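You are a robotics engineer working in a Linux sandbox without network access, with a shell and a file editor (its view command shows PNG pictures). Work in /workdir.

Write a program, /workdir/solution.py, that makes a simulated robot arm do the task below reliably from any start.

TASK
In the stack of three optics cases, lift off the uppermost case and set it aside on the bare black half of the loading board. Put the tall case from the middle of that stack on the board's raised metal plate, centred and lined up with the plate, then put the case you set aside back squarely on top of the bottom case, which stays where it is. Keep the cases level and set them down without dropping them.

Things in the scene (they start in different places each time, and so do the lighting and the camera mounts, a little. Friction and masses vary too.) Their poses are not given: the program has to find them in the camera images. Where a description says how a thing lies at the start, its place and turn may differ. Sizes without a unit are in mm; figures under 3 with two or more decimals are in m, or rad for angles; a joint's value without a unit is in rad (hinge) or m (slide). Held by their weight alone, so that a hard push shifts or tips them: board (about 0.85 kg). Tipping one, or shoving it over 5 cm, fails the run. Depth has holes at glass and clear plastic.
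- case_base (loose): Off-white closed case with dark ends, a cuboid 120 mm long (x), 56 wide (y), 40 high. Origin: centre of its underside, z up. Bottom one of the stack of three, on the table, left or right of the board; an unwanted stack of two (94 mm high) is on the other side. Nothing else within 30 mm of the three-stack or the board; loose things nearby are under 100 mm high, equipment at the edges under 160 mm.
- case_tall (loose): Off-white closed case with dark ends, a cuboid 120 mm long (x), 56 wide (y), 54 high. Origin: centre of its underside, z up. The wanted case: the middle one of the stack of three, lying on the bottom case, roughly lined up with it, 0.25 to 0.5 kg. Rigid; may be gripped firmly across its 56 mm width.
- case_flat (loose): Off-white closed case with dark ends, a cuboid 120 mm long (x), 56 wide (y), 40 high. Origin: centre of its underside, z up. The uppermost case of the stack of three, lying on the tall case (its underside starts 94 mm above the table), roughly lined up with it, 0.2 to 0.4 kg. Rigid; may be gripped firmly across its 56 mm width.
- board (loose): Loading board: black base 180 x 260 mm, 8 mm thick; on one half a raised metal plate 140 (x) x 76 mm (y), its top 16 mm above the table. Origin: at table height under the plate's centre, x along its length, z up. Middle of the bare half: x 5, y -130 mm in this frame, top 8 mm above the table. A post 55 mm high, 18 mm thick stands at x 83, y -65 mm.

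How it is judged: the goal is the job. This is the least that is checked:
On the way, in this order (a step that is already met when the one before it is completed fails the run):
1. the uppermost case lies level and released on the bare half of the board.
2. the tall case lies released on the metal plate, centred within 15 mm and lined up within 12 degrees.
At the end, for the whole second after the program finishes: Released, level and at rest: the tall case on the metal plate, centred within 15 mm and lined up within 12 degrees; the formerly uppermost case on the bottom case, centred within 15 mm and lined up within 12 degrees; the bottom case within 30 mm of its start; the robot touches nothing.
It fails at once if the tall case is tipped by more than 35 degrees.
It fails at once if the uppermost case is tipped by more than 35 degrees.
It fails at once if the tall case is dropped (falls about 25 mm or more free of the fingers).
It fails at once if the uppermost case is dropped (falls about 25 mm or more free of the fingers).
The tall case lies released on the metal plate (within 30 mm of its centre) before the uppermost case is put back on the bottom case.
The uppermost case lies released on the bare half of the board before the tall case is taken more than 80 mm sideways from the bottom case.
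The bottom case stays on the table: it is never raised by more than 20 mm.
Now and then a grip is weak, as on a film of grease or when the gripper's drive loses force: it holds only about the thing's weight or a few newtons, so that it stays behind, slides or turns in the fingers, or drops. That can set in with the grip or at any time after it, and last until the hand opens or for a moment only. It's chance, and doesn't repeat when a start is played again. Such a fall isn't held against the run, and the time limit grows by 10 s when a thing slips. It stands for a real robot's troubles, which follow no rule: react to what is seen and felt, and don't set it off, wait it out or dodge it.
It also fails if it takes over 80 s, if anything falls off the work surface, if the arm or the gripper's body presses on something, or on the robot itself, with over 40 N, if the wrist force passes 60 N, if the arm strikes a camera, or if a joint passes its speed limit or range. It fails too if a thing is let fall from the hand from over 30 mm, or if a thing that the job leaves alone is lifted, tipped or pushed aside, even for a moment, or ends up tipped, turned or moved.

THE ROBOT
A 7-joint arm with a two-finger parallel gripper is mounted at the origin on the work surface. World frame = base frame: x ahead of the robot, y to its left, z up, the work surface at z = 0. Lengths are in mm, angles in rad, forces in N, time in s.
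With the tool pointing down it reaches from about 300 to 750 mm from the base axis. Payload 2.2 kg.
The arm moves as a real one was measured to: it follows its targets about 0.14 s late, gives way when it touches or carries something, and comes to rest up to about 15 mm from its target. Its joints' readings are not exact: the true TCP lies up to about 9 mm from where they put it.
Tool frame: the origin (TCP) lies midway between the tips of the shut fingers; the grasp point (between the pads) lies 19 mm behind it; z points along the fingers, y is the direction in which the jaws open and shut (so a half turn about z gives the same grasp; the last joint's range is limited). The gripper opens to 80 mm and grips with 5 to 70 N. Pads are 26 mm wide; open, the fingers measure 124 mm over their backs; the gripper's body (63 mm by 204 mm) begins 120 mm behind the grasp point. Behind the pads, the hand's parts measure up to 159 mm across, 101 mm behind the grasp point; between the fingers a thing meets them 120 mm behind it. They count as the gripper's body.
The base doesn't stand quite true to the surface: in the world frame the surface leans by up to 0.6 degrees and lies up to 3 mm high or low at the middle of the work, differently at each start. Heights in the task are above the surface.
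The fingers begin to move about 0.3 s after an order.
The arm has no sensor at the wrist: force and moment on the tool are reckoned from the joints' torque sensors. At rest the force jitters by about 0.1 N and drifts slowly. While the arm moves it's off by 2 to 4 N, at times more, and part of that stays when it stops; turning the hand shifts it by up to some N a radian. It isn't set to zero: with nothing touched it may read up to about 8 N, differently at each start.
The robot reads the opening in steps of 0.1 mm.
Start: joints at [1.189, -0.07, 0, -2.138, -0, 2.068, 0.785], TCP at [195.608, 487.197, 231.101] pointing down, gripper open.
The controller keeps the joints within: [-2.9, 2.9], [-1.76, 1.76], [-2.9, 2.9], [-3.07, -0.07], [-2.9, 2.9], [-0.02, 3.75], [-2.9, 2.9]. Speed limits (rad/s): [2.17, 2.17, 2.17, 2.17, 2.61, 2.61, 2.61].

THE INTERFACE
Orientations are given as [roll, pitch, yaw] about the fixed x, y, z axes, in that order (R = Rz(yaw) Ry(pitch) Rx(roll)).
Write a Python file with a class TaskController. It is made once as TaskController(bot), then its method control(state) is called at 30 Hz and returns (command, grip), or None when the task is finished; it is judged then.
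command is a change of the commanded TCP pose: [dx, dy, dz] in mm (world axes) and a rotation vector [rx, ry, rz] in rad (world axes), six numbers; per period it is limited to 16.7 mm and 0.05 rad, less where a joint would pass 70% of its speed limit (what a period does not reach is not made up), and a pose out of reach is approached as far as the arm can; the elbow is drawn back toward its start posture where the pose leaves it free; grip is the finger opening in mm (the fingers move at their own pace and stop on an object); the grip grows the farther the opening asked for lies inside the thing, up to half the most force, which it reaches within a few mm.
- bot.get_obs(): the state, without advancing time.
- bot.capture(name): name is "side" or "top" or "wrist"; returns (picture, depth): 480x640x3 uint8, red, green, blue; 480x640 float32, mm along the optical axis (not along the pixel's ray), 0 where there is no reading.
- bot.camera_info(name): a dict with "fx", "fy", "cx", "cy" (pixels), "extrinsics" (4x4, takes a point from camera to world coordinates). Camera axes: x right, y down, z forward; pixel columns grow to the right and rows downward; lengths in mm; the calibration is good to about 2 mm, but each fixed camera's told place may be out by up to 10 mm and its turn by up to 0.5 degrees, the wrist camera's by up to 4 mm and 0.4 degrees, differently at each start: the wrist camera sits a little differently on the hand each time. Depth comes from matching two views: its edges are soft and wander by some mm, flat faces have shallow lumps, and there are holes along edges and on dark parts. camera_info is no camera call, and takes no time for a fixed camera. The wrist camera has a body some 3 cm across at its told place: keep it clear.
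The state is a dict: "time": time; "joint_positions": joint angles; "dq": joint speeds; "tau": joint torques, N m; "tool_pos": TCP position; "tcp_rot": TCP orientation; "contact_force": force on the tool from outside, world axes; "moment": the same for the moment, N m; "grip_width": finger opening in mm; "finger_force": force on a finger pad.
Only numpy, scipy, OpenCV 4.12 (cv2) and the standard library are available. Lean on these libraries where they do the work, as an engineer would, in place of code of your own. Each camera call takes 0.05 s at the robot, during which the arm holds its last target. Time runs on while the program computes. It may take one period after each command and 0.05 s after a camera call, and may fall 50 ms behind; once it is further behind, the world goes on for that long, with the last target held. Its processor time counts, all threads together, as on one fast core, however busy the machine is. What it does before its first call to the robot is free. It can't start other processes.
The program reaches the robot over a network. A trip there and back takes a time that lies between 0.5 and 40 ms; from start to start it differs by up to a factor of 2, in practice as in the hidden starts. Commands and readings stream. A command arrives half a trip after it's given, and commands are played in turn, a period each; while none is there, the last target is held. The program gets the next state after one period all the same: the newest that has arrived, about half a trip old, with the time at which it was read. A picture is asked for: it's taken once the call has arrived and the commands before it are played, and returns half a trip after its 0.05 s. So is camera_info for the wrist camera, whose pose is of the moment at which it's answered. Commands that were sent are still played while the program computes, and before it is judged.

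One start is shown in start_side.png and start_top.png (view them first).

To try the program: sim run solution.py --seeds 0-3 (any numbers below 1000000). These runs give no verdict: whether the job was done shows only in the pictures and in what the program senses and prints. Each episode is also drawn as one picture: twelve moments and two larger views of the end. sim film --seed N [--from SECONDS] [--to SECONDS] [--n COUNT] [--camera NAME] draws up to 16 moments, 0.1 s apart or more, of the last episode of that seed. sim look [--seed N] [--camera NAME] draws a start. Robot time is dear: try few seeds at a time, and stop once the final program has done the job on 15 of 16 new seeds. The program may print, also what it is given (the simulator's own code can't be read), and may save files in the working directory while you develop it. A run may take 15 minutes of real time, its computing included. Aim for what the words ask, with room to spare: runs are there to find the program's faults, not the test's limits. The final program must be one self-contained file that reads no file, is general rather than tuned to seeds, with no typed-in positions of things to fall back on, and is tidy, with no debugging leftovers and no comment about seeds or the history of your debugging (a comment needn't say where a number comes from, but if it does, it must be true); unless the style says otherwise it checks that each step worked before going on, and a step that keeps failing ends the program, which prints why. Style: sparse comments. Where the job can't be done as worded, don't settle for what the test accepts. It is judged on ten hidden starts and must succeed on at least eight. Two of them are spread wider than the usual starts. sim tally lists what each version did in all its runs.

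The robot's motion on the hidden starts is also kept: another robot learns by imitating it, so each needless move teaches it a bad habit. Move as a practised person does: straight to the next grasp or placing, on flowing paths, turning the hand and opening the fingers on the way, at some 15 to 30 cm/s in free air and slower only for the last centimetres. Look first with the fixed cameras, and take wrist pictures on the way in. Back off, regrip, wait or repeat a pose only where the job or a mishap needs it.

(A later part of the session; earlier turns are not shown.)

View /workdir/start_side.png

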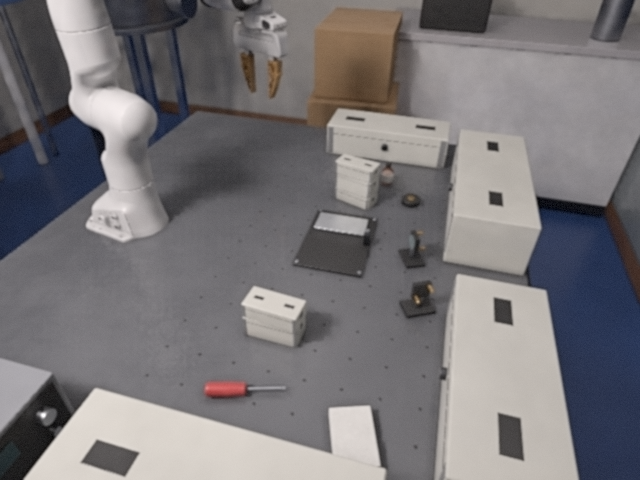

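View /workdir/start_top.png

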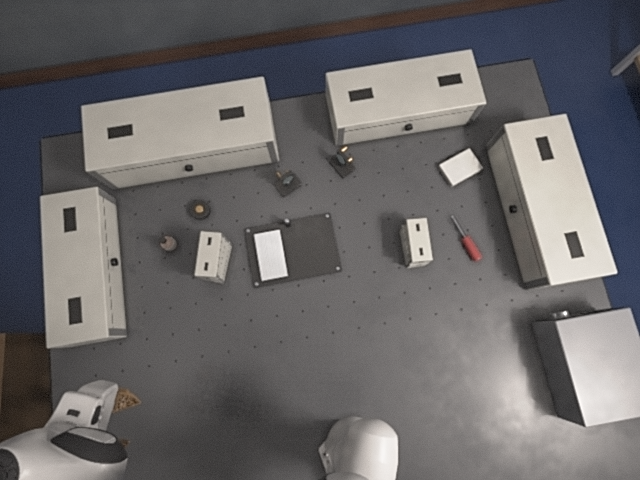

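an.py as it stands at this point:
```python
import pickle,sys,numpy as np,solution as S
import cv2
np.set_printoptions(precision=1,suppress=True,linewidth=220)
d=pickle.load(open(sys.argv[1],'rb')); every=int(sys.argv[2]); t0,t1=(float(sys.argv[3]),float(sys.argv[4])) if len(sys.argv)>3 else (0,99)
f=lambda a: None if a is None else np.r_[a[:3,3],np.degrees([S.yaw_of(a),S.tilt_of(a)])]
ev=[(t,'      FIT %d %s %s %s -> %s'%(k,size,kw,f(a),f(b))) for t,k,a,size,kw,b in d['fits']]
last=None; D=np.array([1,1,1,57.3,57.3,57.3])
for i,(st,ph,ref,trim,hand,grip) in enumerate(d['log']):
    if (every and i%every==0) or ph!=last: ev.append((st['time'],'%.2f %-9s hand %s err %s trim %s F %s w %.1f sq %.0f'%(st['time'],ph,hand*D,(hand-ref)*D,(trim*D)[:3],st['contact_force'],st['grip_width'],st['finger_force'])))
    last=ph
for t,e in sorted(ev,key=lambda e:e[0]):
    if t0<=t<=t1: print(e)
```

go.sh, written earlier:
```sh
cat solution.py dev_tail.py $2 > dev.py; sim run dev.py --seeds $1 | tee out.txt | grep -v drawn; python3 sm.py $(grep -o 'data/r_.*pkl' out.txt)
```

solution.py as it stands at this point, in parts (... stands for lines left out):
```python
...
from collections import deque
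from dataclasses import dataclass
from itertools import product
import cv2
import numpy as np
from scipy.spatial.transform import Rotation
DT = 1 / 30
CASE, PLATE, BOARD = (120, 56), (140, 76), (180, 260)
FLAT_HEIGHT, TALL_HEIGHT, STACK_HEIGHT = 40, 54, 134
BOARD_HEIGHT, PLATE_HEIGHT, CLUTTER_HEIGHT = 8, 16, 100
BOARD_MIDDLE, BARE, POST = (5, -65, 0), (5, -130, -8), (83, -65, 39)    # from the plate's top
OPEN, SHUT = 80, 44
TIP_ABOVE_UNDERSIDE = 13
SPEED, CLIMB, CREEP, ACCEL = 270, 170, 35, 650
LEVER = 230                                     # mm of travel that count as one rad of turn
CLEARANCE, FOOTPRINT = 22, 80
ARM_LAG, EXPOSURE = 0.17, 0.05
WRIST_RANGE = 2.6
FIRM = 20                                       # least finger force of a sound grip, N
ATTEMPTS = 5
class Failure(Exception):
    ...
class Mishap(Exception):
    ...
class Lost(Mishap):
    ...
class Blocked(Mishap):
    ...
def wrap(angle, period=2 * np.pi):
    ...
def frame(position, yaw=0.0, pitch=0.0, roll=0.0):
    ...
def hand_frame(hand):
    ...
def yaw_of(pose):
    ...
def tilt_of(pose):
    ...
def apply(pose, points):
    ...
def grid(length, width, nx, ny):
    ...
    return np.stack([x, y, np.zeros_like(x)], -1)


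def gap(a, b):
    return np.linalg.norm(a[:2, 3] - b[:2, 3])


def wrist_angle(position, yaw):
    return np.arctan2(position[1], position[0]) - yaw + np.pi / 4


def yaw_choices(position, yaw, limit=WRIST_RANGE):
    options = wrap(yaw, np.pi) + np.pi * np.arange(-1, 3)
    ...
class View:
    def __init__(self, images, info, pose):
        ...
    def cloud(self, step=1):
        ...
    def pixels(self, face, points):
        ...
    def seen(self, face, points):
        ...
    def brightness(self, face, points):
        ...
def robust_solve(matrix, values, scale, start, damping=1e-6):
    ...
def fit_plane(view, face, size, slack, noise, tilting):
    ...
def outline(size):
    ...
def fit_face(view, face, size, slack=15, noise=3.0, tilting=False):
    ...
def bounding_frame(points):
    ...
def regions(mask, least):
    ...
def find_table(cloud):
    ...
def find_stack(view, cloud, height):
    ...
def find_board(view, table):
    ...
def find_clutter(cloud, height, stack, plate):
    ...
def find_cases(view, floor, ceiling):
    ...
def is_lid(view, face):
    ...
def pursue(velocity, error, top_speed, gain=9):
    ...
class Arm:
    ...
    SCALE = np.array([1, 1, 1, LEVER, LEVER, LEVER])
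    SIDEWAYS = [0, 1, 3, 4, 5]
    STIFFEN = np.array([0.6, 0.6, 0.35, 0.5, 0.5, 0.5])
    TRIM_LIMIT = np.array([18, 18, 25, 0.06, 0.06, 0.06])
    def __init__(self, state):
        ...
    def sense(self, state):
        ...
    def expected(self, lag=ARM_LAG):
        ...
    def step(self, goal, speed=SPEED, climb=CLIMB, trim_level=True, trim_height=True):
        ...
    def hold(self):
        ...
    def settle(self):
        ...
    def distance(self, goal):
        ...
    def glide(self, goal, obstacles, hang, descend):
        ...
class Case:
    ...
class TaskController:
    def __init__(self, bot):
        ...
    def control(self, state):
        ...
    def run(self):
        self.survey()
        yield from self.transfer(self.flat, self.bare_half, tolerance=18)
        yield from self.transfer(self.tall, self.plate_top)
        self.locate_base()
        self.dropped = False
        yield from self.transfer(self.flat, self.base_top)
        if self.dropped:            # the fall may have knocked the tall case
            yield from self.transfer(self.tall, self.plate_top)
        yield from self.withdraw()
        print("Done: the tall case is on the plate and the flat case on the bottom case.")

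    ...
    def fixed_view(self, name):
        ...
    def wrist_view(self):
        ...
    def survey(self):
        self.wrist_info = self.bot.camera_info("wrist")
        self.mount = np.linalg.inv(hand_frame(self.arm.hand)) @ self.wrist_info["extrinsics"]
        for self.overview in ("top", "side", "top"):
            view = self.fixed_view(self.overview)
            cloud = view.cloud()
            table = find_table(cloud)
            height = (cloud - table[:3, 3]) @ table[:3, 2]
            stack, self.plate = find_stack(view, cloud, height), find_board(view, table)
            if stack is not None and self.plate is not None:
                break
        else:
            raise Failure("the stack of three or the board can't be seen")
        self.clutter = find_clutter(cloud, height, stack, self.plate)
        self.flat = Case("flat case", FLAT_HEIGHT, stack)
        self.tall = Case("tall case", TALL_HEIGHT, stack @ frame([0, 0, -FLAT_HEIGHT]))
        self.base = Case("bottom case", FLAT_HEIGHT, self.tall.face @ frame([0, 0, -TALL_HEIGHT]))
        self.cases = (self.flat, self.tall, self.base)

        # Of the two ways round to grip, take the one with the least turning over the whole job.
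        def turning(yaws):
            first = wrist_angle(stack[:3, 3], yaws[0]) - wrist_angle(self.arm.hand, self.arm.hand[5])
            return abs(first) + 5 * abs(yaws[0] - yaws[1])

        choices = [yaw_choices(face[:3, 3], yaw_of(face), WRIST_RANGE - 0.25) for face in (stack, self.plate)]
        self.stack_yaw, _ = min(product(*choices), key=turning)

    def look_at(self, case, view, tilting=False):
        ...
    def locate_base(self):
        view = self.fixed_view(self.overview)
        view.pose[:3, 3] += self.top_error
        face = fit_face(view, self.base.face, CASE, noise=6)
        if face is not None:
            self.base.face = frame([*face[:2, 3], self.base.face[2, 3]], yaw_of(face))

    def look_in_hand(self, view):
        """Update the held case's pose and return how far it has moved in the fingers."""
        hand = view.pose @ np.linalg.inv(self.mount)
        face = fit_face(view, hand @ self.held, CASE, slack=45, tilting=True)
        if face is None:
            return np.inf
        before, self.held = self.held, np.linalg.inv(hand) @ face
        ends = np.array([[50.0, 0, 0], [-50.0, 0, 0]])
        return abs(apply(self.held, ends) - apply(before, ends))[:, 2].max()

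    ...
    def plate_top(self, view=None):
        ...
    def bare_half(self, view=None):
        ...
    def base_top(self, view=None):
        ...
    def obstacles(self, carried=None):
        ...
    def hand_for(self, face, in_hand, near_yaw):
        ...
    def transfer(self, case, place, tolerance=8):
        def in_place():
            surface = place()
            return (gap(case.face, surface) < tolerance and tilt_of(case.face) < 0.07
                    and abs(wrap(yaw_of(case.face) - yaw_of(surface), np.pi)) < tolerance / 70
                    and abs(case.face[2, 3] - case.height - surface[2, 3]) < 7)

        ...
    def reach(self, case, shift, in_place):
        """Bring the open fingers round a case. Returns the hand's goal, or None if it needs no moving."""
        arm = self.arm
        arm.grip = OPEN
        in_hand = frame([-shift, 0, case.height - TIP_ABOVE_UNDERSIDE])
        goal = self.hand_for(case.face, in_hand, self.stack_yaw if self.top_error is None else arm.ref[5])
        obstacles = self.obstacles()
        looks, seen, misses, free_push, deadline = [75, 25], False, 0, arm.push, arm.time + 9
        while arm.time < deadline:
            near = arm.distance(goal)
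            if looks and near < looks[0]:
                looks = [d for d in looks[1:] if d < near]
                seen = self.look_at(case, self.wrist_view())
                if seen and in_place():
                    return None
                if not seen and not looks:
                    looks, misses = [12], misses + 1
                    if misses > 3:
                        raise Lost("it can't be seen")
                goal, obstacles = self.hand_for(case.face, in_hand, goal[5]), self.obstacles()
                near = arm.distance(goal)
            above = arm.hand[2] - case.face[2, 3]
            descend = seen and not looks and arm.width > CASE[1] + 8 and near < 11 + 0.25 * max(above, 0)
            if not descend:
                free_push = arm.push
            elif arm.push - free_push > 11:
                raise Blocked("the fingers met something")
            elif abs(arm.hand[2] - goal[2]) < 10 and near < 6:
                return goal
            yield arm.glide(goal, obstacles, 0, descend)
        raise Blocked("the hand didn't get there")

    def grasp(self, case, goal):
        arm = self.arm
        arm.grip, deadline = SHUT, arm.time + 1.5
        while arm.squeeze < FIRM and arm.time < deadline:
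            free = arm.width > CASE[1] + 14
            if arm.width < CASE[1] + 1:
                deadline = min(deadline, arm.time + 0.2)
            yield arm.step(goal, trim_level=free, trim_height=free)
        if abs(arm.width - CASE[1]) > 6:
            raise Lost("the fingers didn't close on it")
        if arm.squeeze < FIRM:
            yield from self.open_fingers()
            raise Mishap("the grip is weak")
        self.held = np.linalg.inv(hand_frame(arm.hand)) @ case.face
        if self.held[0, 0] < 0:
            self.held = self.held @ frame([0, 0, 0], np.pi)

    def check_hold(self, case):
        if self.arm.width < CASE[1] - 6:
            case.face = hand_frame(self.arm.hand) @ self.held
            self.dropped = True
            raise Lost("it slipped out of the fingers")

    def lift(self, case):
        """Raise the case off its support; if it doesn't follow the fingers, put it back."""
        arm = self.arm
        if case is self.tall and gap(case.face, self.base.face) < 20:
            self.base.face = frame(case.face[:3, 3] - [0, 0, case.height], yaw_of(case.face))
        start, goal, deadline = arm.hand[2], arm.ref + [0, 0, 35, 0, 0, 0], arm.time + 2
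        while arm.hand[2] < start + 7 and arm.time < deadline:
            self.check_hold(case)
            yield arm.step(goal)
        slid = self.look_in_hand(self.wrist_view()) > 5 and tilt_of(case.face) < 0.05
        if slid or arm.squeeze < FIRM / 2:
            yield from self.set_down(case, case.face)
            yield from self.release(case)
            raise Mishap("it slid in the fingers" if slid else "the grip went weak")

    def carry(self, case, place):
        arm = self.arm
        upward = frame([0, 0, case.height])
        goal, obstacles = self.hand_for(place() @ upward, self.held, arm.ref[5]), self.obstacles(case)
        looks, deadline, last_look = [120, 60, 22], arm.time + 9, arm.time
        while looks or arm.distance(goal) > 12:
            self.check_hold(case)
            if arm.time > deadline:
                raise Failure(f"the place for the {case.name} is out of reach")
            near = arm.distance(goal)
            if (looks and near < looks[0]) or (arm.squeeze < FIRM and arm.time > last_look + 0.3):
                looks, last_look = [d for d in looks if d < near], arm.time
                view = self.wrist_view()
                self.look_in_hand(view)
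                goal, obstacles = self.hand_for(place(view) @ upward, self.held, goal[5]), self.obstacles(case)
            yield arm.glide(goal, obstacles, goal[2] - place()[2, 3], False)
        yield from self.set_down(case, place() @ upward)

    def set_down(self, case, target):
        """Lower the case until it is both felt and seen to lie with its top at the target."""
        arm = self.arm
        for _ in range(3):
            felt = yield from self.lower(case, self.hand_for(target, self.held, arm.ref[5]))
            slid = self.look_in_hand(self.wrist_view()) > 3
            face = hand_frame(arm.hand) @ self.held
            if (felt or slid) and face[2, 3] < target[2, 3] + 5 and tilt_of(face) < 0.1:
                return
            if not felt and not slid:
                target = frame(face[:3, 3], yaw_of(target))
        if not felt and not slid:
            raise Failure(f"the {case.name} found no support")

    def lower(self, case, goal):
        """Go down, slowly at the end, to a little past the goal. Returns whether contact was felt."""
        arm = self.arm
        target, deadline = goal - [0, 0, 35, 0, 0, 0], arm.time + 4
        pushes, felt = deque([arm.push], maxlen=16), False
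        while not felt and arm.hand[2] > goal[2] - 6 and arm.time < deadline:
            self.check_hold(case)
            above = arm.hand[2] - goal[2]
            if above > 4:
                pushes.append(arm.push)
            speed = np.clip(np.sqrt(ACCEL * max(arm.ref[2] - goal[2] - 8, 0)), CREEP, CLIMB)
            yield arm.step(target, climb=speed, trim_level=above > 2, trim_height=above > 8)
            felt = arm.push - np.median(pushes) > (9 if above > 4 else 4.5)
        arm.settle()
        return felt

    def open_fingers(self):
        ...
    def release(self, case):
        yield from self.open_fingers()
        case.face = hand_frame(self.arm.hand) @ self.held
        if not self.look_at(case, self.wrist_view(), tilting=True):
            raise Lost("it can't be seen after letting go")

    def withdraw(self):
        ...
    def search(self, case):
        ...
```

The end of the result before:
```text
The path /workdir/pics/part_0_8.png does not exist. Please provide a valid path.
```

```bash
cd /workdir; python3 - <<'E'
import pickle,numpy as np,cv2
d=pickle.load(open('data/r_570_291.pkl','rb'))
cv2.imwrite('b.png',np.hstack([d['views'][k][1]['gray'] for k in (18,23,24)]))
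E
```

View /workdir/b.png

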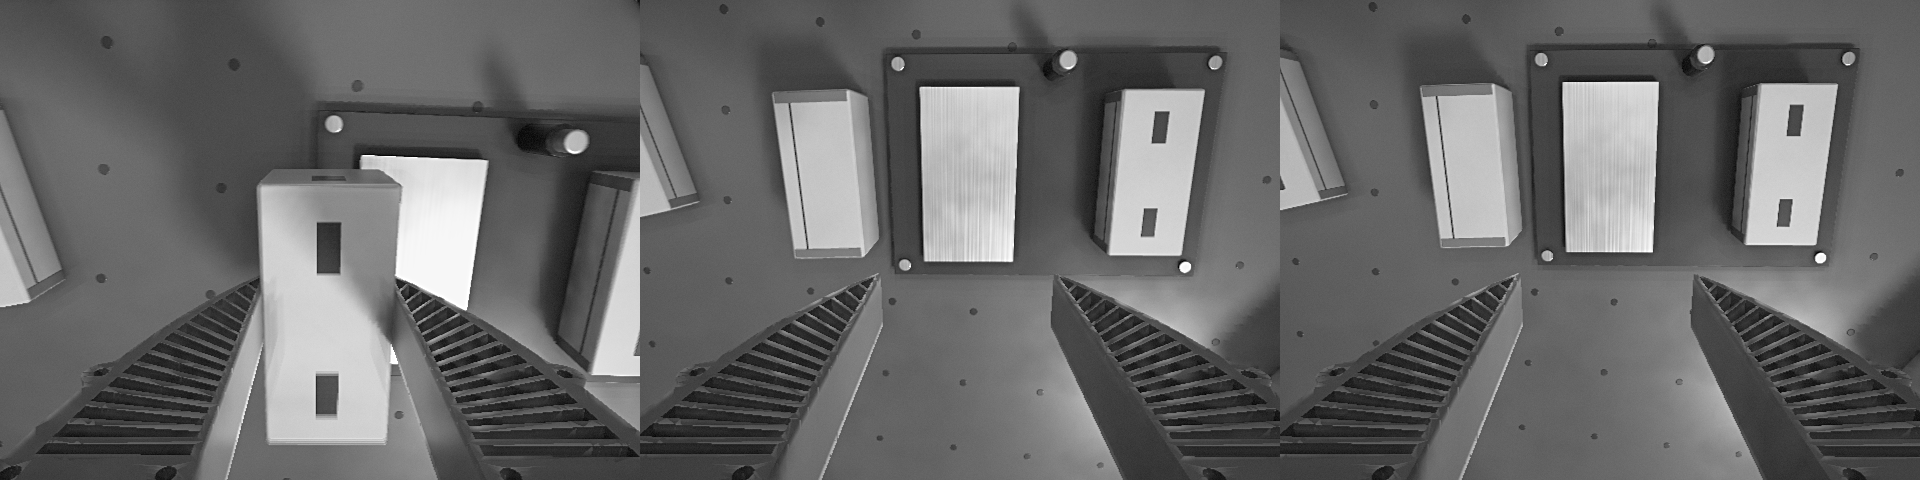

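```bash
cd /workdir; python3 - <<'E'
s=open('solution.py').read()
def rep(a,b,n=1):
    global s
    assert s.count(a)==n,a
    s=s.replace(a,b)
rep("def look_in_hand(self, view):","def look_in_hand(self, case, view):")
rep("""        face = fit_face(view, hand @ self.held""","""        if np.mean(view.seen(hand, grid(30, 20, 7, 5))[..., 2] < -6) > 0.7:
            self.lose(case)
        face = fit_face(view, hand @ self.held""")
rep("self.look_in_hand(self.wrist_view())","self.look_in_hand(case, self.wrist_view())",2)
rep("self.look_in_hand(view)","self.look_in_hand(case, view)")
rep("""            case.face = hand_frame(self.arm.hand) @ self.held
            self.dropped = True
            raise Lost("it slipped out of the fingers")
""","""            self.lose(case)

    def lose(self, case):
        case.face = hand_frame(self.arm.hand) @ self.held
        self.dropped = True
        self.arm.settle()
        raise Lost("it slipped out of the fingers")
""")
rep("""        self.arm.settle()
        raise Lost""","        raise Lost")
rep("""FIRM / 2:
""","""FIRM / 2:
            arm.settle()
""")
rep("""        print("Done: the tall case is on the plate and the flat case on the bottom case.")
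""","""        for case, surface in ((self.tall, self.plate), (self.flat, self.base.face)):
            print(f"The {case.name} is in place: {gap(case.face, surface):.1f} mm off centre, "
                  f"turned {np.degrees(twist(case.face, surface)):.1f} degrees.")
""")
rep("""def wrist_angle""","""def twist(a, b):
    return abs(wrap(yaw_of(a) - yaw_of(b), np.pi))


def wrist_angle""")
rep("abs(wrap(yaw_of(case.face) - yaw_of(surface), np.pi))","twist(case.face, surface)")
rep("""        for self.overview in ("top", "side", "top"):
            view = self.fixed_view(self.overview)""","""        for name in ("top", "side", "top"):
            view = self.fixed_view(name)""")
rep("""        self.clutter = find_clutter""","""        self.overview = name
        self.clutter = find_clutter""")
open('solution.py','w').write(s)
E
(cat inj.py; echo "PLAN=[('grasp',1,0.0,3,56.15,True),('grasp',3,0.0,3,56.08,True),('lower',5,0.0,0.1,57,False)]") > i1.py
bash go.sh 9 i1.py; python3 an.py $(grep -o 'data/r_.*pkl' out.txt) 3 3 7 | cut -c1-170; sed -n '330,620p' solution.py
```

```text
seed 9: ran (26.57 s, 0.2 s of it while the program computed)
  peaks (forces smoothed over 0.04 s; joint_speed as a share of its limit): {'wrist_N': 9.38, 'joint_speed': 0.26}
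  printed:
    inject ('grasp', 1, 0.0, 3, 56.15, True) 2.86
    4.8 s, flat case: it slid in the fingers
    inject ('grasp', 3, 0.0, 3, 56.08, True) 12.08
    14.0 s, tall case: it slid in the fingers
    inject ('lower', 5, 0.0, 0.1, 57, False) 23.33
    The tall case is in place: 1.8 mm off centre, turned 0.1 degrees.
    The flat case is in place: 0.9 mm off centre, turned 0.0 degrees.
    data/r_586_260.pkl
    tall case [ 1.7  0.6 53.2] 0.1
    flat case [-0.9  0.1 40.2] -0.0
1 run
data/r_586_260.pkl T 25.3 vmax 294 q7 0.79 G1.3 G4.6 R5.8 G2.8 G3.3 R3.8 G1.4 R1.7 nofit [(7.1, 140, 'slack'), (16.6, 140, 'slack'), (23.3, 120, 'slack')]
3.06 grasp     hand [587.7 258.6 107.4  -0.    0.5  66.5] err [ 0.8 -0.5 -2.  -0.   0.5 -0.1] trim [-0.1  2.2  2.6] F [-0.7 -0.7 -0.9] w 80.0 sq 0
3.16 grasp     hand [588.5 259.1 107.3  -0.    0.2  66.5] err [ 1.5 -0.  -1.8 -0.   0.2 -0.1] trim [-0.5  2.2  3.2] F [ 0.2  0.  -1.6] w 80.0 sq 0
3.26 grasp     hand [588.6 259.7 107.1   0.    0.1  66.5] err [ 1.7  0.6 -1.8  0.   0.1 -0.2] trim [-0.9  2.1  3.8] F [-0.2  0.8 -1.9] w 73.8 sq 0
3.36 grasp     hand [588.4 260.5 106.9   0.2  -0.   66.5] err [ 1.4  1.3 -2.   0.2 -0.  -0.1] trim [-1.   2.1  3.9] F [-1.1 -0.8 -2.8] w 64.2 sq 0
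3.46 lift      hand [587.9 261.4 106.7   0.3  -0.1  66.6] err [ 1.   2.3 -2.9  0.3 -0.1 -0.1] trim [-1.1  1.9  4.1] F [-0.5 -1.4 -2.2] w 57.4 sq 35
3.56 lift      hand [587.6 262.  106.6   0.4  -0.2  66.6] err [ 0.7  2.9 -9.3  0.4 -0.2 -0.1] trim [-1.3  1.2  4.7] F [ 0.4 -1.1 -2.4] w 56.3 sq 35
3.66 lift      hand [588.  262.3 108.    0.4  -0.4  66.5] err [  1.1   3.1 -20.6   0.4  -0.4  -0.1] trim [-1.5  0.4  5.3] F [-0.8 -0.1 -3. ] w 56.2 sq 35
3.76 lift      hand [588.4 262.3 113.2   0.3  -0.6  66.6] err [  1.4   3.1 -25.4   0.3  -0.6  -0.1] trim [-1.9 -0.4  5.6] F [-0.5 -1.2 -3.5] w 56.2 sq 35
3.79 lower     hand [588.  261.5 121.7   0.2  -0.6  66.8] err [ 1.2  1.8  0.7  0.2 -0.5  0. ] trim [-1.2 -0.4  0. ] F [-0.2 -2.3 -4.8] w 56.2 sq 35
      FIT 3 (120, 56) {'slack': 45, 'tilting': True} [587.2 259.5 145.3  66.7   0.5] -> [589.  258.5 135.7  66.1   0.4]
3.91 lower     hand [587.9 261.2 128.8   0.1  -0.8  66.8] err [ 1.6 -0.  10.2  0.1 -0.4 -0.2] trim [-1.4 -0.8 -0.9] F [-0.9 -2.5  0.3] w 56.2 sq 35
4.01 lower     hand [587.8 262.1 129.6   0.1  -1.   66.9] err [ 1.7 -0.  14.5  0.1 -0.5 -0.3] trim [-1.6 -1.4 -3.1] F [1.  1.8 0.9] w 56.2 sq 35
4.11 lower     hand [586.5 261.9 122.1   0.1  -0.9  67. ] err [ 0.5 -0.6 10.5  0.1 -0.3 -0.3] trim [-1.8 -1.7 -4.3] F [ 1.1 -1.  -2.7] w 56.2 sq 35
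4.21 lower     hand [585.4 261.6 112.9   0.2  -0.7  67.1] err [-0.6 -1.   4.8  0.2 -0.1 -0.2] trim [-1.8 -1.7 -4.3] F [-1.5 -0.7  1.1] w 56.2 sq 35
4.24 open_fingers hand [585.1 261.8 106.3   0.2  -0.6  67.2] err [-0.9 -0.8 -3.9  0.2 -0.  -0.1] trim [-1.1 -1.   0. ] F [ 0.1 -1.7  1.7] w 56.2 sq 35
      FIT 4 (120, 56) {'slack': 45, 'tilting': True} [586.  258.2 129.2  66.5   0.5] -> [586.6 259.4 135.1  66.5   0.5]
4.37 open_fingers hand [585.  261.9 103.6   0.2  -0.5  67.2] err [-1.  -0.7 -6.6  0.2  0.1 -0. ] trim [-1.1 -1.   0. ] F [-0.3 -0.1 -0. ] w 56.2 sq 1
4.47 open_fingers hand [584.9 262.1 103.4   0.2  -0.5  67.3] err [-1.1 -0.5 -6.8  0.2  0.1  0.1] trim [-1.1 -1.   0. ] F [-1.7 -0.3 -0.4] w 56.2 sq 1
4.57 open_fingers hand [584.9 262.2 103.4   0.2  -0.5  67.4] err [-1.2 -0.4 -6.9  0.2  0.1  0.2] trim [-1.1 -1.   0. ] F [-1.4 -0.5  0.8] w 56.2 sq 1
4.67 open_fingers hand [584.7 262.5 103.3   0.3  -0.5  67.4] err [-1.3 -0.1 -7.   0.3  0.1  0.2] trim [-1.1 -1.   0. ] F [-1.7 -0.9 -0.2] w 59.6 sq 0
4.73 grasp     hand [584.  263.8 103.1   0.4  -0.6  67.6] err [-2.1  1.7 -6.9  0.4 -0.1  0.4] trim [-0.9 -1.1  0.6] F [-0.7 -1.6 -0.2] w 65.4 sq 0
      FIT 5 (120, 56) {'slack': 20, 'tilting': True} [585.8 260.9 128.6  66.9   0.4] -> [586.2 259.9 135.5  66.9   0.2]
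      FIT 6 (120, 56) {'slack': 20, 'tilting': np.False_} [586.2 259.9 135.5  66.9   0.2] -> [586.2 259.8 135.7  66.7   0.2]
4.87 grasp     hand [583.9 263.9 103.1   0.4  -0.6  67.6] err [-2.2  2.5 -6.6  0.4 -0.3  0.6] trim [-0.7 -1.2  1.2] F [-0.6 -0.4 -0.2] w 77.6 sq 0
4.97 grasp     hand [584.3 263.5 103.2   0.3  -0.6  67.6] err [-1.9  3.1 -6.   0.3 -0.5  0.8] trim [-0.2 -1.5  2.9] F [-1.1 -0.4  0.1] w 79.7 sq 0
5.07 grasp     hand [585.9 262.  104.    0.1  -0.6  67.6] err [-0.3  2.  -4.9  0.1 -0.5  0.9] trim [-0.  -1.8  4.4] F [-2.1  0.1 -1.8] w 80.0 sq 0
5.17 grasp     hand [587.5 260.7 105.2  -0.   -0.5  67.4] err [ 1.2  0.8 -3.7 -0.  -0.5  0.7] trim [-0.3 -1.9  5.6] F [-1.5 -0.1 -1.5] w 78.9 sq 0
5.27 grasp     hand [587.6 260.  106.1  -0.   -0.4  67.2] err [ 1.3  0.1 -2.6 -0.  -0.4  0.5] trim [-0.6 -2.   6.3] F [-1.9 -0.3 -0.9] w 70.8 sq 0
5.37 grasp     hand [586.9 260.2 106.8   0.   -0.3  67. ] err [ 0.6  0.3 -1.9  0.  -0.3  0.3] trim [-0.6 -2.   6.3] F [-0.7 -0.9 -1.2] w 61.0 sq 0
5.43 lift      hand [586.  260.7 106.9   0.1  -0.2  67. ] err [-0.2  0.8 -2.6  0.1 -0.2  0.3] trim [-0.6 -2.   6.5] F [-0.3 -0.8 -2.1] w 54.5 sq 27
5.47 lift      hand [586.  260.7 106.9   0.1  -0.2  67. ] err [-0.3  0.8 -4.   0.1 -0.2  0.3] trim [-0.6 -2.1  6.7] F [ 0.  -1.4 -1.9] w 54.0 sq 35
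5.57 lift      hand [586.  260.7 106.9   0.1  -0.1  67. ] err [ -0.2   0.8 -12.6   0.1  -0.1   0.3] trim [-0.5 -2.3  7.1] F [-0.  -0.9 -3.9] w 54.0 sq 35
5.67 lift      hand [585.3 260.  107.9   0.2   0.   67. ] err [ -0.9   0.2 -24.7   0.2   0.    0.3] trim [-0.4 -2.4  8. ] F [ 0.7 -1.  -5.8] w 54.0 sq 35
5.77 lift      hand [585.1 259.3 113.7   0.4   0.3  66.9] err [ -1.2  -0.5 -26.7   0.4   0.3   0.2] trim [-0.1 -2.3  8. ] F [-0.2 -0.4 -5.5] w 54.0 sq 35
5.80 carry     hand [586.  259.6 122.6   0.3   0.2  66.9] err [ -0.3   0.3 -19.    0.3   0.2   0.3] trim [-0.  -2.3  8. ] F [-1.2 -1.  -5.9] w 54.0 sq 35
      FIT 7 (120, 56) {'slack': 45, 'tilting': True} [585.8 258.7 145.8  66.6   0.5] -> [587.2 258.1 145.7  67.    0.4]
5.92 carry     hand [586.9 260.2 130.    0.2   0.   66.8] err [ -0.1   3.5 -12.1   0.2   0.    0.8] trim [-0.1 -2.4  8. ] F [-0.8  0.3 -5.3] w 54.0 sq 35
6.02 carry     hand [587.4 259.7 138.1   0.1  -0.2  66.5] err [-1.3 11.1 -4.   0.1 -0.2  2.2] trim [-0.4 -2.5  8.7] F [ 0.4  1.2 -3. ] w 54.0 sq 35
6.12 carry     hand [588.2 256.3 141.7   0.   -0.2  65.4] err [-3.3 20.6 -0.4  0.  -0.2  4. ] trim [-0.6 -2.7  9. ] F [-1.6  1.2 -3.5] w 54.0 sq 35
6.22 carry     hand [590.8 248.5 141.7   0.1  -0.1  63.5] err [-4.7 30.6 -0.4  0.1 -0.1  5.9] trim [-0.6 -2.7  9.1] F [-0.2  0.3 -5.1] w 54.0 sq 35
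6.32 carry     hand [595.1 234.  140.5   0.1   0.1  60.5] err [-4.7 36.2 -1.6  0.1  0.1  7.3] trim [-0.5 -2.4  9.4] F [-1.2 -0.2 -4.8] w 54.0 sq 35
6.42 carry     hand [600.6 213.3 138.8   0.    0.5  56.7] err [-3.6 35.5 -3.3  0.   0.5  7.9] trim [-0.4 -1.9 10.1] F [-0.3 -0.6 -4.1] w 54.0 sq 35
6.52 carry     hand [606.  190.  138.2  -0.1   0.8  52.6] err [-2.6 32.3 -3.9 -0.1  0.8  8.1] trim [-0.3 -1.5 11. ] F [-1.1 -1.3 -5. ] w 54.0 sq 35
6.62 carry     hand [610.7 167.3 139.1  -0.3   0.9  48.3] err [-2.3 29.8 -3.  -0.3  1.   8.1] trim [-0.3 -1.2 11.9] F [-1.2 -2.3 -5. ] w 54.0 sq 35
6.72 carry     hand [614.6 146.5 140.9  -0.6   0.9  44. ] err [-2.8 29.1 -1.2 -0.6  1.   8.2] trim [-0.2 -1.  12.3] F [-3.  -1.8 -5.3] w 54.0 sq 35
6.82 carry     hand [618.2 127.5 142.4  -0.7   0.8  39.7] err [-3.6 30.1  4.7 -0.7  0.9  8.2] trim [-0.2 -0.8 12.3] F [-2.8 -1.1 -3.1] w 54.0 sq 35
6.92 carry     hand [621.  108.7 142.2  -0.6   0.8  35.4] err [-5.1 31.5 14.5 -0.6  0.9  8.3] trim [-0.1 -0.6 12.2] F [-1.1 -1.8 -2.6] w 54.0 sq 35
        change = self.ref + self.trim + self.stiffening - self.sent
        change /= max(1, np.linalg.norm(change[:3]) / 14, np.linalg.norm(change[3:]) / 0.046)
        previous, self.sent = self.sent, self.sent + change
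        turn = Rotation.from_euler("xyz", self.sent[3:]) * Rotation.from_euler("xyz", previous[3:]).inv()
        return np.r_[change[:3], turn.as_rotvec()], self.grip

    def hold(self):
        return self.step(self.ref, trim_level=False, trim_height=False)

    def settle(self):
        """Stop, and ease off the push on whatever the hand touches."""
        self.velocity[:] = self.stiffening[:3] = 0
        self.trim[:3] *= [0.6, 0.6, 0]
        self.ref[2] = self.hand[2]
        self.history.clear()
        self.history.append((self.time, *self.ref))

    def distance(self, goal):
        return np.linalg.norm((goal - self.hand)[self.SIDEWAYS] * [1, 1, 60, 60, 60])

    def glide(self, goal, obstacles, hang, descend):
        """One step of an arc to just above the goal, and straight down to it if allowed."""
        near = self.distance(goal)
        span = np.linalg.norm(goal[:2] - self.ref[:2])
        ahead = np.linspace(0, span, int(span / 12) + 2)
        path = self.ref[:2] + np.outer(ahead / max(span, 1e-9), goal[:2] - self.ref[:2])
        under = ((path[:, None] - obstacles[:, :2]) ** 2).sum(-1) < FOOTPRINT ** 2
        tops = np.where(under, obstacles[:, 2], goal[2] - hang).max(1) + hang
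        target = goal.copy()
        if not descend:
            floor = tops.max() + CLEARANCE
            target[2] = max(floor, min(max(self.ref[2], floor + 12), floor + 0.5 * (near - 25)))
        blocked = ahead[tops + np.where(ahead < 15, 0.3, 0.7) * CLEARANCE > min(self.ref[2], self.hand[2] + 25)]
        speed = SPEED if descend or not len(blocked) else min(SPEED, np.sqrt(ACCEL * blocked[0]))
        return self.step(target, speed)


# ---------------------------------------------------------------- task

@dataclass(eq=False)
class Case:
    name: str
    height: float
    face: np.ndarray


class TaskController:
    def __init__(self, bot):
        self.bot = bot
        self.arm = None
        self.script = self.run()
        self.held = None            # pose of the held case's top in the hand's frame
        self.top_error = None       # what to add to places seen by the fixed camera
        self.dropped = False

    def control(self, state):
        if self.arm is None:
            self.arm = Arm(state)
        self.arm.sense(state)
        try:
            return next(self.script, None)
        except Failure as reason:
            print(f"Stopped: {reason}")
            return None

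    def run(self):
        self.survey()
        yield from self.transfer(self.flat, self.bare_half, tolerance=18)
        yield from self.transfer(self.tall, self.plate_top)
        self.locate_base()
        self.dropped = False
        yield from self.transfer(self.flat, self.base_top)
        if self.dropped:            # the fall may have knocked the tall case
            yield from self.transfer(self.tall, self.plate_top)
        yield from self.withdraw()
        for case, surface in ((self.tall, self.plate), (self.flat, self.base.face)):
            print(f"The {case.name} is in place: {gap(case.face, surface):.1f} mm off centre, "
                  f"turned {np.degrees(twist(case.face, surface)):.1f} degrees.")

    # Looking

    def fixed_view(self, name):
        info = self.bot.camera_info(name)
        return View(self.bot.capture(name), info, info["extrinsics"])

    def wrist_view(self):
        arm = self.arm
        time, before = arm.time, arm.hand
        images = self.bot.capture("wrist")
        arm.sense(self.bot.get_obs())
        share = np.clip(1 - EXPOSURE / max(arm.time - time, 1e-3), 0, 1)
        return View(images, self.wrist_info, hand_frame(before + share * (arm.hand - before)) @ self.mount)

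    def survey(self):
        self.wrist_info = self.bot.camera_info("wrist")
        self.mount = np.linalg.inv(hand_frame(self.arm.hand)) @ self.wrist_info["extrinsics"]
        for name in ("top", "side", "top"):
            view = self.fixed_view(name)
            cloud = view.cloud()
            table = find_table(cloud)
            height = (cloud - table[:3, 3]) @ table[:3, 2]
            stack, self.plate = find_stack(view, cloud, height), find_board(view, table)
            if stack is not None and self.plate is not None:
                break
        else:
            raise Failure("the stack of three or the board can't be seen")
        self.overview = name
        self.clutter = find_clutter(cloud, height, stack, self.plate)
        self.flat = Case("flat case", FLAT_HEIGHT, stack)
        self.tall = Case("tall case", TALL_HEIGHT, stack @ frame([0, 0, -FLAT_HEIGHT]))
        self.base = Case("bottom case", FLAT_HEIGHT, self.tall.face @ frame([0, 0, -TALL_HEIGHT]))
        self.cases = (self.flat, self.tall, self.base)

        # Of the two ways round to grip, take the one with the least turning over the whole job.
        def turning(yaws):
            first = wrist_angle(stack[:3, 3], yaws[0]) - wrist_angle(self.arm.hand, self.arm.hand[5])
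            return abs(first) + 5 * abs(yaws[0] - yaws[1])

        choices = [yaw_choices(face[:3, 3], yaw_of(face), WRIST_RANGE - 0.25) for face in (stack, self.plate)]
        self.stack_yaw, _ = min(product(*choices), key=turning)

    def look_at(self, case, view, tilting=False):
        face = fit_face(view, case.face, CASE, slack=20, tilting=tilting or tilt_of(case.face) > 0.05)
        if face is None:
            return False
        if self.top_error is None:
            self.top_error = face[:3, 3] - case.face[:3, 3]
            self.clutter += self.top_error
            for pose in (self.plate, self.tall.face, self.base.face):
                pose[:3, 3] += self.top_error
        case.face = face
        return True

    def locate_base(self):
        view = self.fixed_view(self.overview)
        view.pose[:3, 3] += self.top_error
        face = fit_face(view, self.base.face, CASE, noise=6)
        if face is not None:
            self.base.face = frame([*face[:2, 3], self.base.face[2, 3]], yaw_of(face))

    def look_in_hand(self, case, view):
        """Update the held case's pose and return how far it has moved in the fingers."""
        hand = view.pose @ np.linalg.inv(self.mount)
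        if np.mean(view.seen(hand, grid(30, 20, 7, 5))[..., 2] < -6) > 0.7:
            self.lose(case)
        face = fit_face(view, hand @ self.held, CASE, slack=45, tilting=True)
        if face is None:
            return np.inf
        before, self.held = self.held, np.linalg.inv(hand) @ face
        ends = np.array([[50.0, 0, 0], [-50.0, 0, 0]])
        return abs(apply(self.held, ends) - apply(before, ends))[:, 2].max()

    # Places: each returns the surface to set a case on, refined from a view if given one

    def plate_top(self, view=None):
        face = view and fit_face(view, self.plate, PLATE, slack=7)
        if face is not None:
            self.plate = face
        return self.plate

    def bare_half(self, view=None):
        return self.plate_top(view) @ frame(BARE)

    def base_top(self, view=None):
        if view:
            self.look_at(self.base, view)
        return self.base.face

    # Moving

    def obstacles(self, carried=None):
        tops = [apply(case.face, grid(*CASE, 7, 3).reshape(-1, 3)) for case in self.cases if case is not carried]
        board = np.vstack([grid(*BOARD, 5, 7).reshape(-1, 3) + BOARD_MIDDLE, POST])
        return np.vstack([self.clutter, apply(self.plate, board), *tops])

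    def hand_for(self, face, in_hand, near_yaw):
        """The hand pose that has a face at `in_hand`, the way round that is nearer to `near_yaw`."""
        yaw = min(yaw_choices(face[:3, 3], yaw_of(face)), key=lambda a: abs(a - near_yaw))
        pose = frame(face[:3, 3], yaw) @ np.linalg.inv(in_hand)
        _, pitch, turn = Rotation.from_matrix(pose[:3, :3]).as_euler("xyz")
        return np.array([*pose[:3, 3], 0, pitch, yaw + wrap(turn - yaw)])

    def transfer(self, case, place, tolerance=8):
        def in_place():
            surface = place()
            return (gap(case.face, surface) < tolerance and tilt_of(case.face) < 0.07
                    and twist(case.face, surface) < tolerance / 70
                    and abs(case.face[2, 3] - case.height - surface[2, 3]) < 7)

        shift = 0
        for _ in range(ATTEMPTS):
            try:
                goal = yield from self.reach(case, shift, in_place)
                if goal is None:
                    return
                yield from self.grasp(case, goal)
                yield from self.lift(case)
                yield from self.carry(case, place)
                yield from self.release(case)
                if in_place():
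                    return
                raise Mishap("it isn't in place")
            except Mishap as mishap:
                trouble = mishap
            print(f"{self.arm.time:.1f} s, {case.name}: {trouble}")
            if isinstance(trouble, Blocked):
                shift = -shift if shift > 0 else 25
                yield from self.withdraw()
            elif isinstance(trouble, Lost):
                yield from self.search(case)
        raise Failure(f"the {case.name} couldn't be moved in {ATTEMPTS} attempts: {trouble}")

    def reach(self, case, shift, in_place):
        """Bring the open fingers round a case. Returns the hand's goal, or None if it needs no moving."""
        arm = self.arm
        arm.grip = OPEN
        in_hand = frame([-shift, 0, case.height - TIP_ABOVE_UNDERSIDE])
        goal = self.hand_for(case.face, in_hand, self.stack_yaw if self.top_error is None else arm.ref[5])
        obstacles = self.obstacles()
        looks, seen, misses, free_push, deadline = [75, 25], False, 0, arm.push, arm.time + 9
        while arm.time < deadline:
            near = arm.distance(goal)
            if looks and near < looks[0]:
                looks = [d for d in looks[1:] if d < near]
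                seen = self.look_at(case, self.wrist_view())
                if seen and in_place():
                    return None
                if not seen and not looks:
                    looks, misses = [12], misses + 1
                    if misses > 3:
                        raise Lost("it can't be seen")
                goal, obstacles = self.hand_for(case.face, in_hand, goal[5]), self.obstacles()
                near = arm.distance(goal)
            above = arm.hand[2] - case.face[2, 3]
            descend = seen and not looks and arm.width > CASE[1] + 8 and near < 11 + 0.25 * max(above, 0)
            if not descend:
                free_push = arm.push
            elif arm.push - free_push > 11:
                raise Blocked("the fingers met something")
            elif abs(arm.hand[2] - goal[2]) < 10 and near < 6:
                return goal
            yield arm.glide(goal, obstacles, 0, descend)
        raise Blocked("the hand didn't get there")

    def grasp(self, case, goal):
        arm = self.arm
        arm.grip, deadline = SHUT, arm.time + 1.5
        while arm.squeeze < FIRM and arm.time < deadline:
            free = arm.width > CASE[1] + 14
            if arm.width < CASE[1] + 1:
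                deadline = min(deadline, arm.time + 0.2)
            yield arm.step(goal, trim_level=free, trim_height=free)
        if abs(arm.width - CASE[1]) > 6:
            raise Lost("the fingers didn't close on it")
        if arm.squeeze < FIRM:
            yield from self.open_fingers()
            raise Mishap("the grip is weak")
        self.held = np.linalg.inv(hand_frame(arm.hand)) @ case.face
        if self.held[0, 0] < 0:
            self.held = self.held @ frame([0, 0, 0], np.pi)

    def check_hold(self, case):
        if self.arm.width < CASE[1] - 6:
            self.lose(case)

    def lose(self, case):
        case.face = hand_frame(self.arm.hand) @ self.held
        self.dropped = True
        raise Lost("it slipped out of the fingers")

    def lift(self, case):
        """Raise the case off its support; if it doesn't follow the fingers, put it back."""
        arm = self.arm
        if case is self.tall and gap(case.face, self.base.face) < 20:
            self.base.face = frame(case.face[:3, 3] - [0, 0, case.height], yaw_of(case.face))
        start, goal, deadline = arm.hand[2], arm.ref + [0, 0, 35, 0, 0, 0], arm.time + 2
        while arm.hand[2] < start + 7 and arm.time < deadline:
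            self.check_hold(case)
            yield arm.step(goal)
        slid = self.look_in_hand(case, self.wrist_view()) > 5 and tilt_of(case.face) < 0.05
        if slid or arm.squeeze < FIRM / 2:
            arm.settle()
            yield from self.set_down(case, case.face)
            yield from self.release(case)
            raise Mishap("it slid in the fingers" if slid else "the grip went weak")

    def carry(self, case, place):
        arm = self.arm
        upward = frame([0, 0, case.height])
        goal, obstacles = self.hand_for(place() @ upward, self.held, arm.ref[5]), self.obstacles(case)
        looks, deadline, last_look = [120, 60, 22], arm.time + 9, arm.time
```

```bash
cd /workdir; python3 - <<'E'
s=open('solution.py').read()
def rep(a,b,n=1):
    global s
    assert s.count(a)==n,a
    s=s.replace(a,b)
rep("abs(arm.hand[2] - goal[2]) < 10 and","-4 < arm.hand[2] - goal[2] < 10 and")
rep("PLATE, slack=7)","PLATE, slack=10)")
rep("        self.overview = name\n","        self.overview, self.surveyed = name, stack[:3, 3].copy()\n")
rep("face[:3, 3] - case.face[:3, 3]","face[:3, 3] - self.surveyed")
rep("top_error","overview_error",s.count("top_error"))
rep("        self.held = None            # pose","        self.held = None                # pose")
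rep("overview_error = None       # what","overview_error = None      # what")
open('solution.py','w').write(s)
E
sed -n 1,30p solution.py; awk 'length>120' solution.py; sim run solution.py --seeds 100-107
```

```text
"""Move the middle case of a stack of three to the board's plate and restack the top one.

Lengths in mm. Things are tracked by the 4x4 pose of their top face (x along, z up).
A hand pose is (x, y, z, roll, pitch, yaw), with zero roll and pitch pointing down.
"""
from collections import deque
from dataclasses import dataclass
from itertools import product

import cv2
import numpy as np
from scipy.spatial.transform import Rotation

DT = 1 / 30
CASE, PLATE, BOARD = (120, 56), (140, 76), (180, 260)
FLAT_HEIGHT, TALL_HEIGHT, STACK_HEIGHT = 40, 54, 134
BOARD_HEIGHT, PLATE_HEIGHT, CLUTTER_HEIGHT = 8, 16, 100
BOARD_MIDDLE, BARE, POST = (5, -65, 0), (5, -130, -8), (83, -65, 39)    # from the plate's top

OPEN, SHUT = 80, 44
TIP_ABOVE_UNDERSIDE = 13
SPEED, CLIMB, CREEP, ACCEL = 270, 170, 35, 650
LEVER = 230                                     # mm of travel that count as one rad of turn
CLEARANCE, FOOTPRINT = 22, 80
ARM_LAG, EXPOSURE = 0.17, 0.05
WRIST_RANGE = 2.6
FIRM = 20                                       # least finger force of a sound grip, N
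ATTEMPTS = 5


seed 100: ran (23.0 s, 0.06 s of it while the program computed)
  peaks (forces smoothed over 0.04 s; joint_speed as a share of its limit): {'wrist_N': 5.47, 'joint_speed': 0.25}
  printed:
    The tall case is in place: 1.1 mm off centre, turned 0.1 degrees.
    The flat case is in place: 0.4 mm off centre, turned 0.5 degrees.
seed 101: ran (24.07 s, 0.14 s of it while the program computed)
  peaks (forces smoothed over 0.04 s; joint_speed as a share of its limit): {'wrist_N': 5.34, 'joint_speed': 0.32}
  printed:
    The tall case is in place: 2.5 mm off centre, turned 0.2 degrees.
    The flat case is in place: 0.6 mm off centre, turned 0.1 degrees.
seed 102: ran (26.68 s, 0.17 s of it while the program computed)
  peaks (forces smoothed over 0.04 s; joint_speed as a share of its limit): {'wrist_N': 5.4, 'joint_speed': 0.29}
  printed:
    The tall case is in place: 2.3 mm off centre, turned 0.1 degrees.
    The flat case is in place: 1.7 mm off centre, turned 0.2 degrees.
seed 103: ran (24.38 s, 0.12 s of it while the program computed)
  peaks (forces smoothed over 0.04 s; joint_speed as a share of its limit): {'wrist_N': 5.18, 'joint_speed': 0.5}
  printed:
    The tall case is in place: 0.9 mm off centre, turned 0.1 degrees.
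    The flat case is in place: 2.2 mm off centre, turned 0.1 degrees.
seed 104: ran (23.49 s, 0.12 s of it while the program computed)
  peaks (forces smoothed over 0.04 s; joint_speed as a share of its limit): {'wrist_N': 5.17, 'joint_speed': 0.48}
  printed:
    The tall case is in place: 1.3 mm off centre, turned 0.2 degrees.
    The flat case is in place: 1.6 mm off centre, turned 0.0 degrees.
seed 105: ran (23.29 s, 0.05 s of it while the program computed)
  peaks (forces smoothed over 0.04 s; joint_speed as a share of its limit): {'wrist_N': 5.76, 'joint_speed': 0.33}
  printed:
    The tall case is in place: 0.6 mm off centre, turned 0.3 degrees.
    The flat case is in place: 1.1 mm off centre, turned 0.2 degrees.
seed 106: ran (25.2 s, 0.19 s of it while the program computed)
  peaks (forces smoothed over 0.04 s; joint_speed as a share of its limit): {'wrist_N': 5.1, 'joint_speed': 0.43}
  printed:
    The tall case is in place: 1.5 mm off centre, turned 0.1 degrees.
    The flat case is in place: 1.3 mm off centre, turned 0.1 degrees.
seed 107: ran (25.87 s, 0.16 s of it while the program computed)
  peaks (forces smoothed over 0.04 s; joint_speed as a share of its limit): {'wrist_N': 5.32, 'joint_speed': 0.32}
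  printed:
    The tall case is in place: 1.7 mm off centre, turned 0.0 degrees.
    The flat case is in place: 1.4 mm off centre, turned 0.1 degrees.
seed 100 drawn, picture: /workdir/pics/film_26_100.png
seed 101 drawn, picture: /workdir/pics/film_26_101.png
seed 102 drawn, picture: /workdir/pics/film_26_102.png
seed 103 drawn, picture: /workdir/pics/film_26_103.png
seed 104 drawn, picture: /workdir/pics/film_26_104.png
seed 105 drawn, picture: /workdir/pics/film_26_105.png
seed 106 drawn, picture: /workdir/pics/film_26_106.png
seed 107 drawn, picture: /workdir/pics/film_26_107.png
8 run
```

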